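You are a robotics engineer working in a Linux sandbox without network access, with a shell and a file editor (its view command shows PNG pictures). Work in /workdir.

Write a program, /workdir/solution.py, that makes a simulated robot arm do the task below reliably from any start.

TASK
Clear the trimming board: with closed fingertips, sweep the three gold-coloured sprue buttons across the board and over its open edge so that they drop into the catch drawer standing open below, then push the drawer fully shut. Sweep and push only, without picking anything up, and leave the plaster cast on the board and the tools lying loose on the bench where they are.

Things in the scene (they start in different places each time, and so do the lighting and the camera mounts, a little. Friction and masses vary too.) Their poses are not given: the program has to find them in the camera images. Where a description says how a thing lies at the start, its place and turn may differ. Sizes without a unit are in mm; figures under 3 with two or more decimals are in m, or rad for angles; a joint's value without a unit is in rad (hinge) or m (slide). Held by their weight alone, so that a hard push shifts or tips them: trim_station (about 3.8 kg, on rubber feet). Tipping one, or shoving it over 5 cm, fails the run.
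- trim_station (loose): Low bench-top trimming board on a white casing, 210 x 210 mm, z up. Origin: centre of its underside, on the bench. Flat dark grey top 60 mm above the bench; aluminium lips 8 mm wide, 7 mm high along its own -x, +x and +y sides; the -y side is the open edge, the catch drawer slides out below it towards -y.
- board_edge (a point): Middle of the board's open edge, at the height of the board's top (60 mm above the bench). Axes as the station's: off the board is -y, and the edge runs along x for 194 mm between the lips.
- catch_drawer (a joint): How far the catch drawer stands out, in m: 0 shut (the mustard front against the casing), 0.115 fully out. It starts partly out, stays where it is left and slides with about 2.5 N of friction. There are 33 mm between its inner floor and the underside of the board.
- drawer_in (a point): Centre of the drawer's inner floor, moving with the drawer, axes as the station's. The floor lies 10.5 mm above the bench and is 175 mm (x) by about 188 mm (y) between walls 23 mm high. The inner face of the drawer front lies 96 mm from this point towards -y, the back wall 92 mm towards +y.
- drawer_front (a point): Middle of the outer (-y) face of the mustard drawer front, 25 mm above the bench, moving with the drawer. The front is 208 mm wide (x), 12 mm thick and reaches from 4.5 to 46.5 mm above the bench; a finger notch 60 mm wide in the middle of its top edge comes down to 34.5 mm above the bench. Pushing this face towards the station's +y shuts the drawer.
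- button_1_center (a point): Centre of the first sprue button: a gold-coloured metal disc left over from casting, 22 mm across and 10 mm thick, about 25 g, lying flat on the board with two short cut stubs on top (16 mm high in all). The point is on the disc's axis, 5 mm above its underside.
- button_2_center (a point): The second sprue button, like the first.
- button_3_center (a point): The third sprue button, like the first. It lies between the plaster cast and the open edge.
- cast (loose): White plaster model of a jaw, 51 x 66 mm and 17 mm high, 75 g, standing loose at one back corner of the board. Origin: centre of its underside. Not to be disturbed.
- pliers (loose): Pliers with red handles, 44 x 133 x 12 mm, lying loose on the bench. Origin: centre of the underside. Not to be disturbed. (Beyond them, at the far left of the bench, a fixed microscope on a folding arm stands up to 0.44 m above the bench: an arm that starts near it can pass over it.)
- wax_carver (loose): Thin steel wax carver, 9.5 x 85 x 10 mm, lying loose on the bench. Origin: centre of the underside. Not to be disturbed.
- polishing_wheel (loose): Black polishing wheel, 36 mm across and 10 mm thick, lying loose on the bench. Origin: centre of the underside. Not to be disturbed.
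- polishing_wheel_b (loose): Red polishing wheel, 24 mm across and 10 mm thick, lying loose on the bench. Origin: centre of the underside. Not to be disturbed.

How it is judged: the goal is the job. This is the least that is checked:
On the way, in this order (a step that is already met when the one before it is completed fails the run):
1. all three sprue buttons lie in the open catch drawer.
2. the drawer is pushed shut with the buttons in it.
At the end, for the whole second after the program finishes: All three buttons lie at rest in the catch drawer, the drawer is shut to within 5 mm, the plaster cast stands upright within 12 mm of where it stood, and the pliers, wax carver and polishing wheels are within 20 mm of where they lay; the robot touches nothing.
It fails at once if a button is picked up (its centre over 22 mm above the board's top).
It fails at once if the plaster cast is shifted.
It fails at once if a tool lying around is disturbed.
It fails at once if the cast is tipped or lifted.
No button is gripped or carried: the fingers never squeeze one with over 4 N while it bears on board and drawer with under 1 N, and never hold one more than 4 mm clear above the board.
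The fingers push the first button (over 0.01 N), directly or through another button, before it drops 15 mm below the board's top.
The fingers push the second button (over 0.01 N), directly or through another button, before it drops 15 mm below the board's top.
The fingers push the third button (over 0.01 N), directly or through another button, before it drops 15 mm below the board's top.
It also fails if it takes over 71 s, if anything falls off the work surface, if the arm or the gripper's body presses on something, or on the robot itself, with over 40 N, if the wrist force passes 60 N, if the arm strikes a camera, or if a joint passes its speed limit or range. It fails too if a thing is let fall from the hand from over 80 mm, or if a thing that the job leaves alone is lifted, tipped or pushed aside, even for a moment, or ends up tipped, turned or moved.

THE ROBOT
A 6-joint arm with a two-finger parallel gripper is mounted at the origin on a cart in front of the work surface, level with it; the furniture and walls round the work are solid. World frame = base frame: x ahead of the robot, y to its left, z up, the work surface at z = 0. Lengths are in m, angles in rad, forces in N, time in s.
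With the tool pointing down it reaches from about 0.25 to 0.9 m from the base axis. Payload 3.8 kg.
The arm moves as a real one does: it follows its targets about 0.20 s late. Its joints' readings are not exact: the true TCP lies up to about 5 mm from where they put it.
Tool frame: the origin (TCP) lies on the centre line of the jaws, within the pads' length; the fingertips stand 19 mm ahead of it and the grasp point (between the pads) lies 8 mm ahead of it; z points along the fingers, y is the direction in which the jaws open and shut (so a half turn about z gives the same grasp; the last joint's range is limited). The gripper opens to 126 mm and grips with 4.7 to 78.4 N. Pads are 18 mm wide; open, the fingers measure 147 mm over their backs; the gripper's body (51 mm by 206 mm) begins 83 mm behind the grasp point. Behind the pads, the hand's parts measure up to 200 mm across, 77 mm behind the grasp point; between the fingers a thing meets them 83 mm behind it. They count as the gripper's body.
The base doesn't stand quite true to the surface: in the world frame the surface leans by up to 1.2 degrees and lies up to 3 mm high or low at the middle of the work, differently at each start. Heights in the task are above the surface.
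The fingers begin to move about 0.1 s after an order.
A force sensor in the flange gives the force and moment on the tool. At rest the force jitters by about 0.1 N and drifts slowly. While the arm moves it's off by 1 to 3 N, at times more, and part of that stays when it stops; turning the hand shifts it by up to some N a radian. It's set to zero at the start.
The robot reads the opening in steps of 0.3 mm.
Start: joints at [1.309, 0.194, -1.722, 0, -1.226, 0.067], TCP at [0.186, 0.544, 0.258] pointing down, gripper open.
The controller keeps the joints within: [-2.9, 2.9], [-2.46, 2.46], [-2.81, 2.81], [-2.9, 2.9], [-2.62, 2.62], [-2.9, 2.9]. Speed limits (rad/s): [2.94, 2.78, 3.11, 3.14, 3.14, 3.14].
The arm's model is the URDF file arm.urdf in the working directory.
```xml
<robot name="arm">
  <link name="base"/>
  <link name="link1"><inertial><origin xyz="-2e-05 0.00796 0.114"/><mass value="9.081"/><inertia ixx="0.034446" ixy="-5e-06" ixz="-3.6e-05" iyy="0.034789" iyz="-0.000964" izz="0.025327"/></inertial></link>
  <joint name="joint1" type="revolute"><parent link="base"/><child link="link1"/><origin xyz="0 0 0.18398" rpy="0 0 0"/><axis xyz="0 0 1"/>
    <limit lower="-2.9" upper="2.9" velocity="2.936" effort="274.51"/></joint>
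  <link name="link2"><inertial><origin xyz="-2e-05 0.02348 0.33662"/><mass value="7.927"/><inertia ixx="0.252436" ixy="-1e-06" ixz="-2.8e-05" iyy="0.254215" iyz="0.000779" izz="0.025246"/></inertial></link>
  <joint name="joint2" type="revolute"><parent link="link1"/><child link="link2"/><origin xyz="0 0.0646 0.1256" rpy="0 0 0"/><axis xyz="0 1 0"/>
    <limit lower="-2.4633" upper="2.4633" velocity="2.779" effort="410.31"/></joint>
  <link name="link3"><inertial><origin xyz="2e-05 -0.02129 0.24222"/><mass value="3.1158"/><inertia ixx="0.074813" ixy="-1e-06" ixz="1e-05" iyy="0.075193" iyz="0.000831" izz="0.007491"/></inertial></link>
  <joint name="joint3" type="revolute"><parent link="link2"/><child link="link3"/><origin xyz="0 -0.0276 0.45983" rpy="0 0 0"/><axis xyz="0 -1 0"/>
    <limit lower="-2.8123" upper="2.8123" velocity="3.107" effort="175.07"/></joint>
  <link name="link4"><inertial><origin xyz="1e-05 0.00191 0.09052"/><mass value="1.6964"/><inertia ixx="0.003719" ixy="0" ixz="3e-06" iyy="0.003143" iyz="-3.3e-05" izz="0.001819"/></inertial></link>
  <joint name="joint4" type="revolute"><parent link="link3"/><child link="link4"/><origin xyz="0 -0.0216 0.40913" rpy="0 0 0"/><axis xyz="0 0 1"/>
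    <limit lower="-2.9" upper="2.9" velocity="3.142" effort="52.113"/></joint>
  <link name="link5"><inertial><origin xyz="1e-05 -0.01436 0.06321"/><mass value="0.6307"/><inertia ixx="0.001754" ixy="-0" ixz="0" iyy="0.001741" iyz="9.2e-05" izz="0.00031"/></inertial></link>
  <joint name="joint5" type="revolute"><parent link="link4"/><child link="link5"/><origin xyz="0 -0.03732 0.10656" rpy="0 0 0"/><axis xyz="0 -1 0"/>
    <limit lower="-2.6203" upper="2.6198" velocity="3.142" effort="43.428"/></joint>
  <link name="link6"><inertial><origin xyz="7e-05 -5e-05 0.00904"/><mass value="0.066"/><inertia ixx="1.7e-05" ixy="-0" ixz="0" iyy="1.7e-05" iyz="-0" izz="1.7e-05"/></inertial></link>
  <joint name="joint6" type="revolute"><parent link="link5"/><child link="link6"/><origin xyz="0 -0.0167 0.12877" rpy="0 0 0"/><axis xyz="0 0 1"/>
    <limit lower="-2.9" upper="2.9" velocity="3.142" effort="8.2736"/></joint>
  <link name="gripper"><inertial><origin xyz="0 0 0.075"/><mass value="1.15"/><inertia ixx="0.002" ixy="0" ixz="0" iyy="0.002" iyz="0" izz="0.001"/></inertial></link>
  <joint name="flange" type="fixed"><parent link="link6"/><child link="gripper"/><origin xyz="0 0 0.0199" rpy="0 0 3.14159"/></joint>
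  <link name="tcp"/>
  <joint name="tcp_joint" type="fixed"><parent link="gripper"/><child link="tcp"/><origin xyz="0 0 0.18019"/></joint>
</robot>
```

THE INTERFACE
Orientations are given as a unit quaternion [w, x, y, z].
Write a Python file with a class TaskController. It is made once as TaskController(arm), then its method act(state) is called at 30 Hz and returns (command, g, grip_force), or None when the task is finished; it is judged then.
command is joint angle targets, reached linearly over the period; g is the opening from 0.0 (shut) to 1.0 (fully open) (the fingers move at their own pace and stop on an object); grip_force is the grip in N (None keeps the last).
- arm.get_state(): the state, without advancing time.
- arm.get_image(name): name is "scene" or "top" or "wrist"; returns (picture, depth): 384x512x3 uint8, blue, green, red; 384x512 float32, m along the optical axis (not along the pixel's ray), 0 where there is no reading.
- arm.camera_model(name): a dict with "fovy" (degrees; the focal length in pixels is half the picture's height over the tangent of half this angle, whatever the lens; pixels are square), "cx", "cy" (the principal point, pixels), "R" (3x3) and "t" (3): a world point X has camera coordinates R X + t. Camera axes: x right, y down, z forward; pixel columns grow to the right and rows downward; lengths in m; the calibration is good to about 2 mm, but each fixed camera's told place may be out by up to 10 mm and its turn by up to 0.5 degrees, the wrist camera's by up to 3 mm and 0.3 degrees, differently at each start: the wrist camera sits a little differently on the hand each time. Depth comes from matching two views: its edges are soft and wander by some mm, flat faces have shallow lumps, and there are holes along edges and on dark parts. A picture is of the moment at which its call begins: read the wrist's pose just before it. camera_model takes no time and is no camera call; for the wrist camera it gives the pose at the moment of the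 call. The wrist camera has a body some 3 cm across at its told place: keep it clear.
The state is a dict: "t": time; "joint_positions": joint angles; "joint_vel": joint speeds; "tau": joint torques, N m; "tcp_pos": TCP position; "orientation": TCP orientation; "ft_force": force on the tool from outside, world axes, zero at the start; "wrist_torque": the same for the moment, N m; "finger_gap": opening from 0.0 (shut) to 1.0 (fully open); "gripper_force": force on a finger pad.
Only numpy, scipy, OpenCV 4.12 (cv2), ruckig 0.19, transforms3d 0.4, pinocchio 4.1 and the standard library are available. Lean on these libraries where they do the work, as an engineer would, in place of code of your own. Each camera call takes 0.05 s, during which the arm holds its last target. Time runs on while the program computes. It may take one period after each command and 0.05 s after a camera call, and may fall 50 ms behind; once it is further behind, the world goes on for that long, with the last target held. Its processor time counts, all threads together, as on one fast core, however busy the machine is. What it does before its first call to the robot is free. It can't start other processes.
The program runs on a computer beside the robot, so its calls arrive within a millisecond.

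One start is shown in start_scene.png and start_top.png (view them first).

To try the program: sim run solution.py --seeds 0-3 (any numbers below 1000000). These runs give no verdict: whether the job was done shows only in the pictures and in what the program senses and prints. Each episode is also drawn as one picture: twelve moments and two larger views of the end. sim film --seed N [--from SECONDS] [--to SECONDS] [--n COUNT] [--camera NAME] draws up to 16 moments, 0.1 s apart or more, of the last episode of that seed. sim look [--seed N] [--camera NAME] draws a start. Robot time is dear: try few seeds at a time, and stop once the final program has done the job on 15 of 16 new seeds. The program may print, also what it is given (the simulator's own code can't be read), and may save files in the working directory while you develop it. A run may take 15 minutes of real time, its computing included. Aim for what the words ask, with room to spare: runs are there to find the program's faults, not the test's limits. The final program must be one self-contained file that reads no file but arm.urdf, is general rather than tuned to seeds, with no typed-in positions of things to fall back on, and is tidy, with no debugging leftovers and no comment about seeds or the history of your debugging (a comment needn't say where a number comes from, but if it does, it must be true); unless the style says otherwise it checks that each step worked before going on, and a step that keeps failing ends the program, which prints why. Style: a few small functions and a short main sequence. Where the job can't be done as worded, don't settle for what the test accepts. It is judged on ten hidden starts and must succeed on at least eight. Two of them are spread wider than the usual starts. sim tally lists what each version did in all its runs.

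View /workdir/start_scene.png

View /workdir/start_top.png

```bash
cd /workdir; ls -la; sim --help; sim run --help; sim look --help; sim film --help; nproc; python3 -V
```

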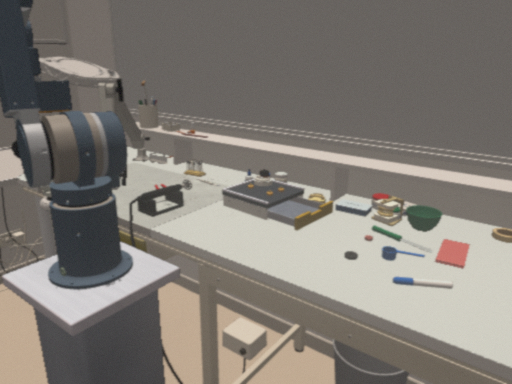

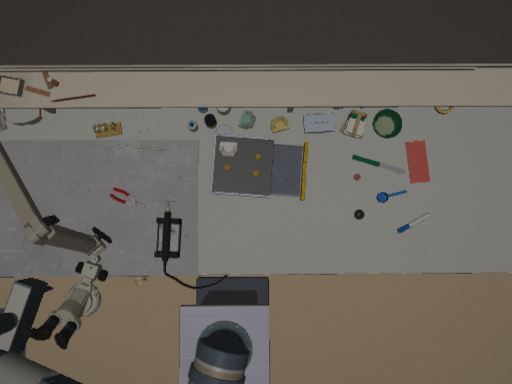

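```text
total 544
drwxr-xr-x  3 agent agent   4096 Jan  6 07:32 .
drwxr-xr-x 23 root  root    4096 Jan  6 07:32 ..
-rw-r--r--  1 agent agent   3054 Jan  1  1970 arm.urdf
drwxr-xr-x  2 agent agent   4096 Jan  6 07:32 pics
-rw-r--r--  1 agent agent 292088 Jan  1  1970 start_scene.png
-rw-r--r--  1 agent agent 245263 Jan  1  1970 start_top.png
usage: sim [-h] {run,look,film,tally} ...

positional arguments:
  {run,look,film,tally}

options:
  -h, --help            show this help message and exit
usage: sim run [-h] [--seeds SEEDS] [--film] program

positional arguments:
  program

options:
  -h, --help     show this help message and exit
  --seeds SEEDS
  --film
usage: sim look [-h] [--seed SEED] [--camera CAMERA]

options:
  -h, --help       show this help message and exit
  --seed SEED
  --camera CAMERA
usage: sim film [-h] [--seed SEED] [--from START] [--to STOP] [--n N]
                [--camera CAMERA]

options:
  -h, --help       show this help message and exit
  --seed SEED
  --from START
  --to STOP
  --n N
  --camera CAMERA
4
Python 3.13.15
```

```bash
cd /workdir; cat arm.urdf | head -5; for s in 1 2 3 4 5 6; do sim look --seed $s --camera top; done; sim look --seed 1 --camera wrist; ls pics; sim tally
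```

```text
<robot name="arm">
  <link name="base"/>
  <link name="link1"><inertial><origin xyz="-2e-05 0.00796 0.114"/><mass value="9.081"/><inertia ixx="0.034446" ixy="-5e-06" ixz="-3.6e-05" iyy="0.034789" iyz="-0.000964" izz="0.025327"/></inertial></link>
  <joint name="joint1" type="revolute"><parent link="base"/><child link="link1"/><origin xyz="0 0 0.18398" rpy="0 0 0"/><axis xyz="0 0 1"/>
    <limit lower="-2.9" upper="2.9" velocity="2.936" effort="274.51"/></joint>
picture: /workdir/pics/look_1.png
picture: /workdir/pics/look_2.png
picture: /workdir/pics/look_3.png
picture: /workdir/pics/look_4.png
picture: /workdir/pics/look_5.png
picture: /workdir/pics/look_6.png
picture: /workdir/pics/look_7.png
look_1.png
look_2.png
look_3.png
look_4.png
look_5.png
look_6.png
look_7.png
no runs yet
```

```bash
cd /workdir; python3 -c "
import cv2,numpy as np
I=[cv2.imread(f'pics/look_{i}.png') for i in range(1,8)]
print([i.shape for i in I])
C=[cv2.resize(i[70:290,120:400] if i.shape[0]==384 else i,(616,484),interpolation=cv2.INTER_CUBIC) for i in I[:6]]
cv2.imwrite('m.png',np.vstack([np.hstack(C[:3]),np.hstack(C[3:])]))"
```

View /workdir/m.png

View /workdir/pics/look_7.png

```text
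[(384, 512, 3), (384, 512, 3), (384, 512, 3), (384, 512, 3), (384, 512, 3), (384, 512, 3), (384, 512, 3)]
```

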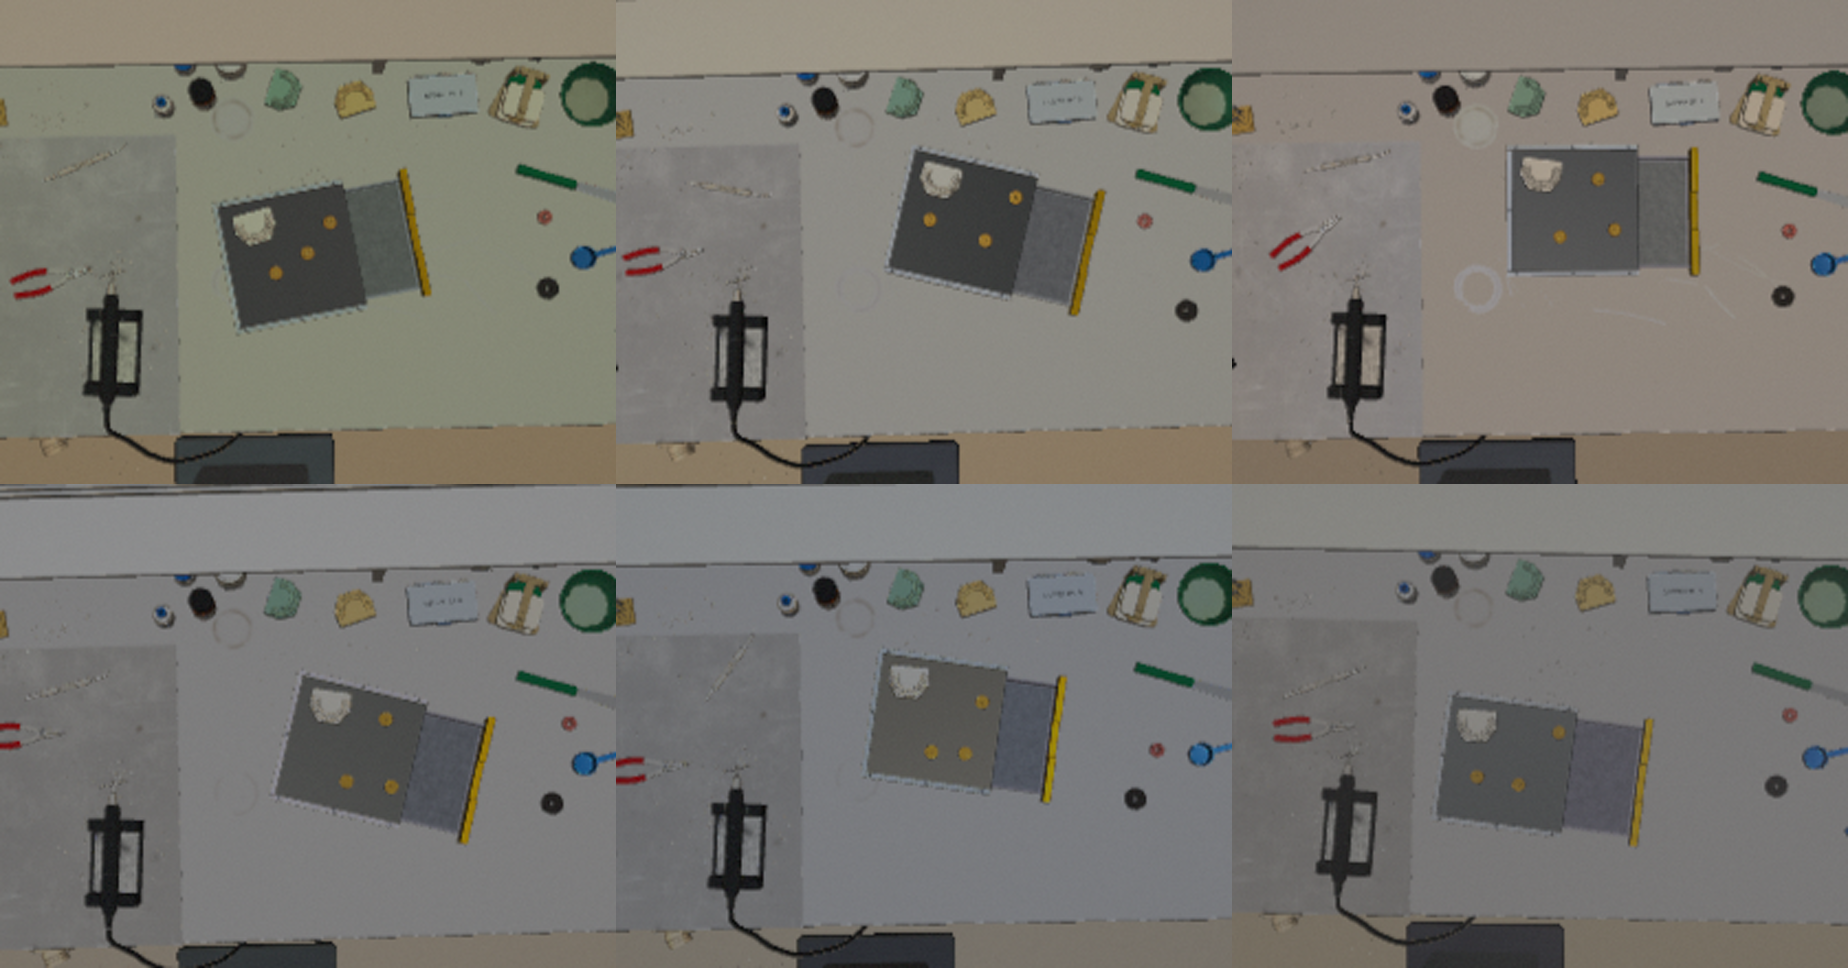

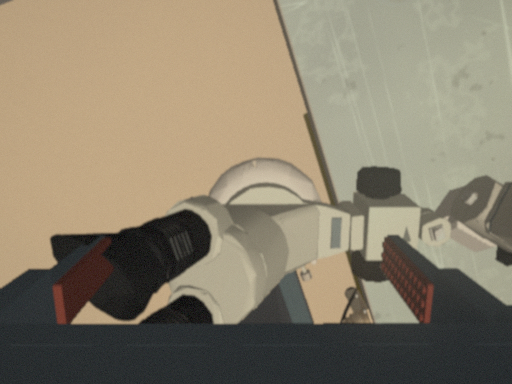

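```bash
cd /workdir; mkdir -p d; cat > probe.py <<'E'
import pickle,time,numpy as np
class TaskController:
    def __init__(s,arm): s.arm=arm
    def act(s,st):
        o={'st':st}
        for n in('top','scene','wrist'):
            o[n]=(s.arm.camera_model(n),)+tuple(s.arm.get_image(n))
        print(st,[o[n][0] for n in('top','scene','wrist')])
        pickle.dump(o,open(f'd/p_{int(time.time()*1000)}.pkl','wb'))
E
sim run probe.py --seeds 0-3; ls d
```

```text
seed 0: ran (1.45 s)
  peaks (forces smoothed over 0.04 s; joint_speed as a share of its limit): {'wrist_N': 0.08, 'joint_speed': 0.0}
  printed:
    {'t': 0.0, 'joint_positions': array([ 1.30919848e+00,  1.94218644e-01, -1.72336391e+00,  7.71292406e-05,
           -1.22569257e+00,  6.71919668e-02]), 'joint_vel': array([ 0.00172699, -0.00127939,  0.00738143, -0.00068144, -0.00329545,
            0.00039165]), 'tau': array([-4.69654458e-02, -5.16555593e+01,  3.42876491e+01, -8.86178200e-01,
           -6.21637227e-02,  1.79842597e-03]), 'tcp_pos': array([0.18552219, 0.54370058, 0.25662995]), 'orientation': array([ 5.06281836e-04,  8.13302440e-01,  5.81840555e-01, -6.72805791e-04]), 'ft_force': array([0., 0., 0.]), 'wrist_torque': array([-3.37365866e-05, -4.74684552e-04,  2.87141622e-04]), 'gripper_force': 0.0, 'finger_gap': 0.9995878249841471} [{'fovy': 42.33981232827232, 'cx': 256.6774605110968, 'cy': 189.1847697818166, 'R': array([[-1.59490665e-04, -9.99947399e-01, -1.02554481e-02],
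           [-9.98466723e-01,  7.26928181e-04, -5.53504649e-02],
           [ 5.53550084e-02,  1.02308958e-02, -9.98414319e-01]]), 't': array([-0.08384089,  0.56193529,  1.76105399])}, {'fovy': 50.44269008763516, 'cx': 250.8430353211629, 'cy': 189.52876787925416, 'R': array([[ 0.59020891, -0.80608965, -0.04327729],
           [-0.28189588, -0.15557173, -0.9467482 ],
           [ 0.7564312 ,  0.57097891, -0.31905317]]), 't': array([-0.40911541,  0.20074107,  1.02114774])}, {'fovy': 50.791264805375306, 'cx': 255.54533224812587, 'cy': 194.2092081354862, 'R': array([[ 9.46199181e-01, -3.23584446e-01,  4.65587505e-04],
           [-3.14190855e-01, -9.18385129e-01,  2.40526219e-01],
           [-7.74029546e-02, -2.27731994e-01, -9.70642530e-01]]), 't': array([-0.00105823,  0.52680441,  0.55990939])}]
seed 1: ran (1.45 s)
  peaks (forces smoothed over 0.04 s; joint_speed as a share of its limit): {'wrist_N': 0.07, 'joint_speed': 0.0}
  printed:
    {'t': 0.0, 'joint_positions': array([ 1.30921306e+00,  1.94209568e-01, -1.72329054e+00,  7.67688566e-05,
           -1.22569721e+00,  6.72019174e-02]), 'joint_vel': array([-4.84351129e-04,  9.38069086e-04,  7.97793318e-03,  1.05646748e-05,
            3.81730468e-03,  2.80762911e-03]), 'tau': array([-6.03205068e-01, -3.40420845e+01,  3.42665911e+01, -9.25502499e-01,
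           -1.41121888e-02,  4.26525134e-03]), 'tcp_pos': array([0.18552367, 0.54373798, 0.25667072]), 'orientation': array([ 4.81712842e-04,  8.13301084e-01,  5.81842506e-01, -6.42646149e-04]), 'ft_force': array([0., 0., 0.]), 'wrist_torque': array([0.00550186, 0.0036677 , 0.00207316]), 'gripper_force': 0.0, 'finger_gap': 0.9995878249841471} [{'fovy': 42.33981232827232, 'cx': 256.6774605110968, 'cy': 189.1847697818166, 'R': array([[-0.01914117, -0.99981421,  0.00227142],
           [-0.99960416,  0.0190902 , -0.02066603],
           [ 0.02061883, -0.00266609, -0.99978385]]), 't': array([-0.08428383,  0.52552658,  1.76848288])}, {'fovy': 50.44269008763516, 'cx': 250.8430353211629, 'cy': 189.52876787925416, 'R': array([[ 0.59785943, -0.80147716, -0.01408726],
           [-0.27810453, -0.19090479, -0.94138899],
           [ 0.75181245,  0.56673602, -0.33702866]]), 't': array([-0.41071509,  0.20136219,  0.99723232])}, {'fovy': 50.791264805375306, 'cx': 255.54533224812587, 'cy': 194.2092081354862, 'R': array([[ 9.46202303e-01, -3.23575323e-01,  4.59874342e-04],
           [-3.14183738e-01, -9.18397546e-01,  2.40488099e-01],
           [-7.73936667e-02, -2.27694878e-01, -9.70651978e-01]]), 't': array([-0.00105283,  0.52682755,  0.55991974])}]
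seed 2: ran (1.45 s)
  peaks (forces smoothed over 0.04 s; joint_speed as a share of its limit): {'wrist_N': 0.03, 'joint_speed': 0.0}
  printed:
    {'t': 0.0, 'joint_positions': array([ 1.30920397e+00,  1.94229562e-01, -1.72381425e+00,  7.57331089e-05,
           -1.22569290e+00,  6.72050903e-02]), 'joint_vel': array([-0.00098246, -0.00124766,  0.00235824,  0.00141993,  0.00183917,
           -0.0025373 ]), 'tau': array([ 9.31451399e-02, -3.48887669e+01,  2.32378269e+01, -8.76659228e-01,
           -7.37512082e-02, -3.30388767e-03]), 'tcp_pos': array([0.18546072, 0.54348149, 0.25640566]), 'orientation': array([ 6.53389121e-04,  8.13304348e-01,  5.81837510e-01, -8.50647404e-04]), 'ft_force': array([0., 0., 0.]), 'wrist_torque': array([-8.44598527e-05,  7.99300619e-04,  6.02747363e-04]), 'gripper_force': 0.0, 'finger_gap': 0.9995878249841471} [{'fovy': 42.33981232827232, 'cx': 256.6774605110968, 'cy': 189.1847697818166, 'R': array([[-0.03001397, -0.99936277, -0.019319  ],
           [-0.99774642,  0.03111462, -0.05944712],
           [ 0.06001035,  0.01749122, -0.9980445 ]]), 't': array([-0.07780631,  0.55173436,  1.78244239])}, {'fovy': 50.44269008763516, 'cx': 250.8430353211629, 'cy': 189.52876787925416, 'R': array([[ 0.5987123 , -0.80091706, -0.00868565],
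           [-0.25997466, -0.18406001, -0.94791091],
           [ 0.75759934,  0.56978397, -0.31841713]]), 't': array([-0.41181847,  0.1803541 ,  1.02390567])}, {'fovy': 50.791264805375306, 'cx': 255.54533224812587, 'cy': 194.2092081354862, 'R': array([[ 9.46198572e-01, -3.23586075e-01,  5.60085673e-04],
           [-3.14107002e-01, -9.18062162e-01,  2.41864959e-01],
           [-7.77499394e-02, -2.29028206e-01, -9.70309759e-01]]), 't': array([-0.00112729,  0.52575133,  0.55978141])}]
seed 3: ran (1.45 s)
  peaks (forces smoothed over 0.04 s; joint_speed as a share of its limit): {'wrist_N': 0.07, 'joint_speed': 0.0}
  printed:
    {'t': 0.0, 'joint_positions': array([ 1.30918974e+00,  1.94221264e-01, -1.72336701e+00,  7.10883334e-05,
           -1.22568653e+00,  6.71998836e-02]), 'joint_vel': array([-0.00155442,  0.00144738,  0.01142939,  0.00197703, -0.00103423,
           -0.00178972]), 'tau': array([ 6.72630847e-01, -5.16639149e+01,  3.42696770e+01, -8.22926173e-01,
           -5.96097754e-02, -6.53547568e-04]), 'tcp_pos': array([0.18552885, 0.54369886, 0.25662725]), 'orientation': array([ 5.08377206e-04,  8.13306691e-01,  5.81834614e-01, -6.70880587e-04]), 'ft_force': array([0., 0., 0.]), 'wrist_torque': array([-0.00433131,  0.0006784 ,  0.00330187]), 'gripper_force': 0.0, 'finger_gap': 0.9995878249841471} [{'fovy': 42.33981232827232, 'cx': 256.6774605110968, 'cy': 189.1847697818166, 'R': array([[-0.01231265, -0.99991011, -0.00530778],
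           [-0.99794964,  0.01262159, -0.06274727],
           [ 0.06280862,  0.00452431, -0.99801533]]), 't': array([-0.09671269,  0.54008093,  1.77115322])}, {'fovy': 50.44269008763516, 'cx': 250.8430353211629, 'cy': 189.52876787925416, 'R': array([[ 0.61666311, -0.78647471,  0.03441138],
           [-0.22180337, -0.21552165, -0.95097512],
           [ 0.75533428,  0.57879872, -0.30734699]]), 't': array([-0.40003602,  0.16962443,  1.01127826])}, {'fovy': 50.791264805375306, 'cx': 255.54533224812587, 'cy': 194.2092081354862, 'R': array([[ 9.46195205e-01, -3.23596064e-01,  4.70611248e-04],
           [-3.14203156e-01, -9.18380528e-01,  2.40527718e-01],
           [-7.74016226e-02, -2.27734041e-01, -9.70642156e-01]]), 't': array([-0.0010614 ,  0.52680139,  0.55991119])}]
4 run
p_1799220813037.pkl
p_1799220813076.pkl
p_1799220813954.pkl
```

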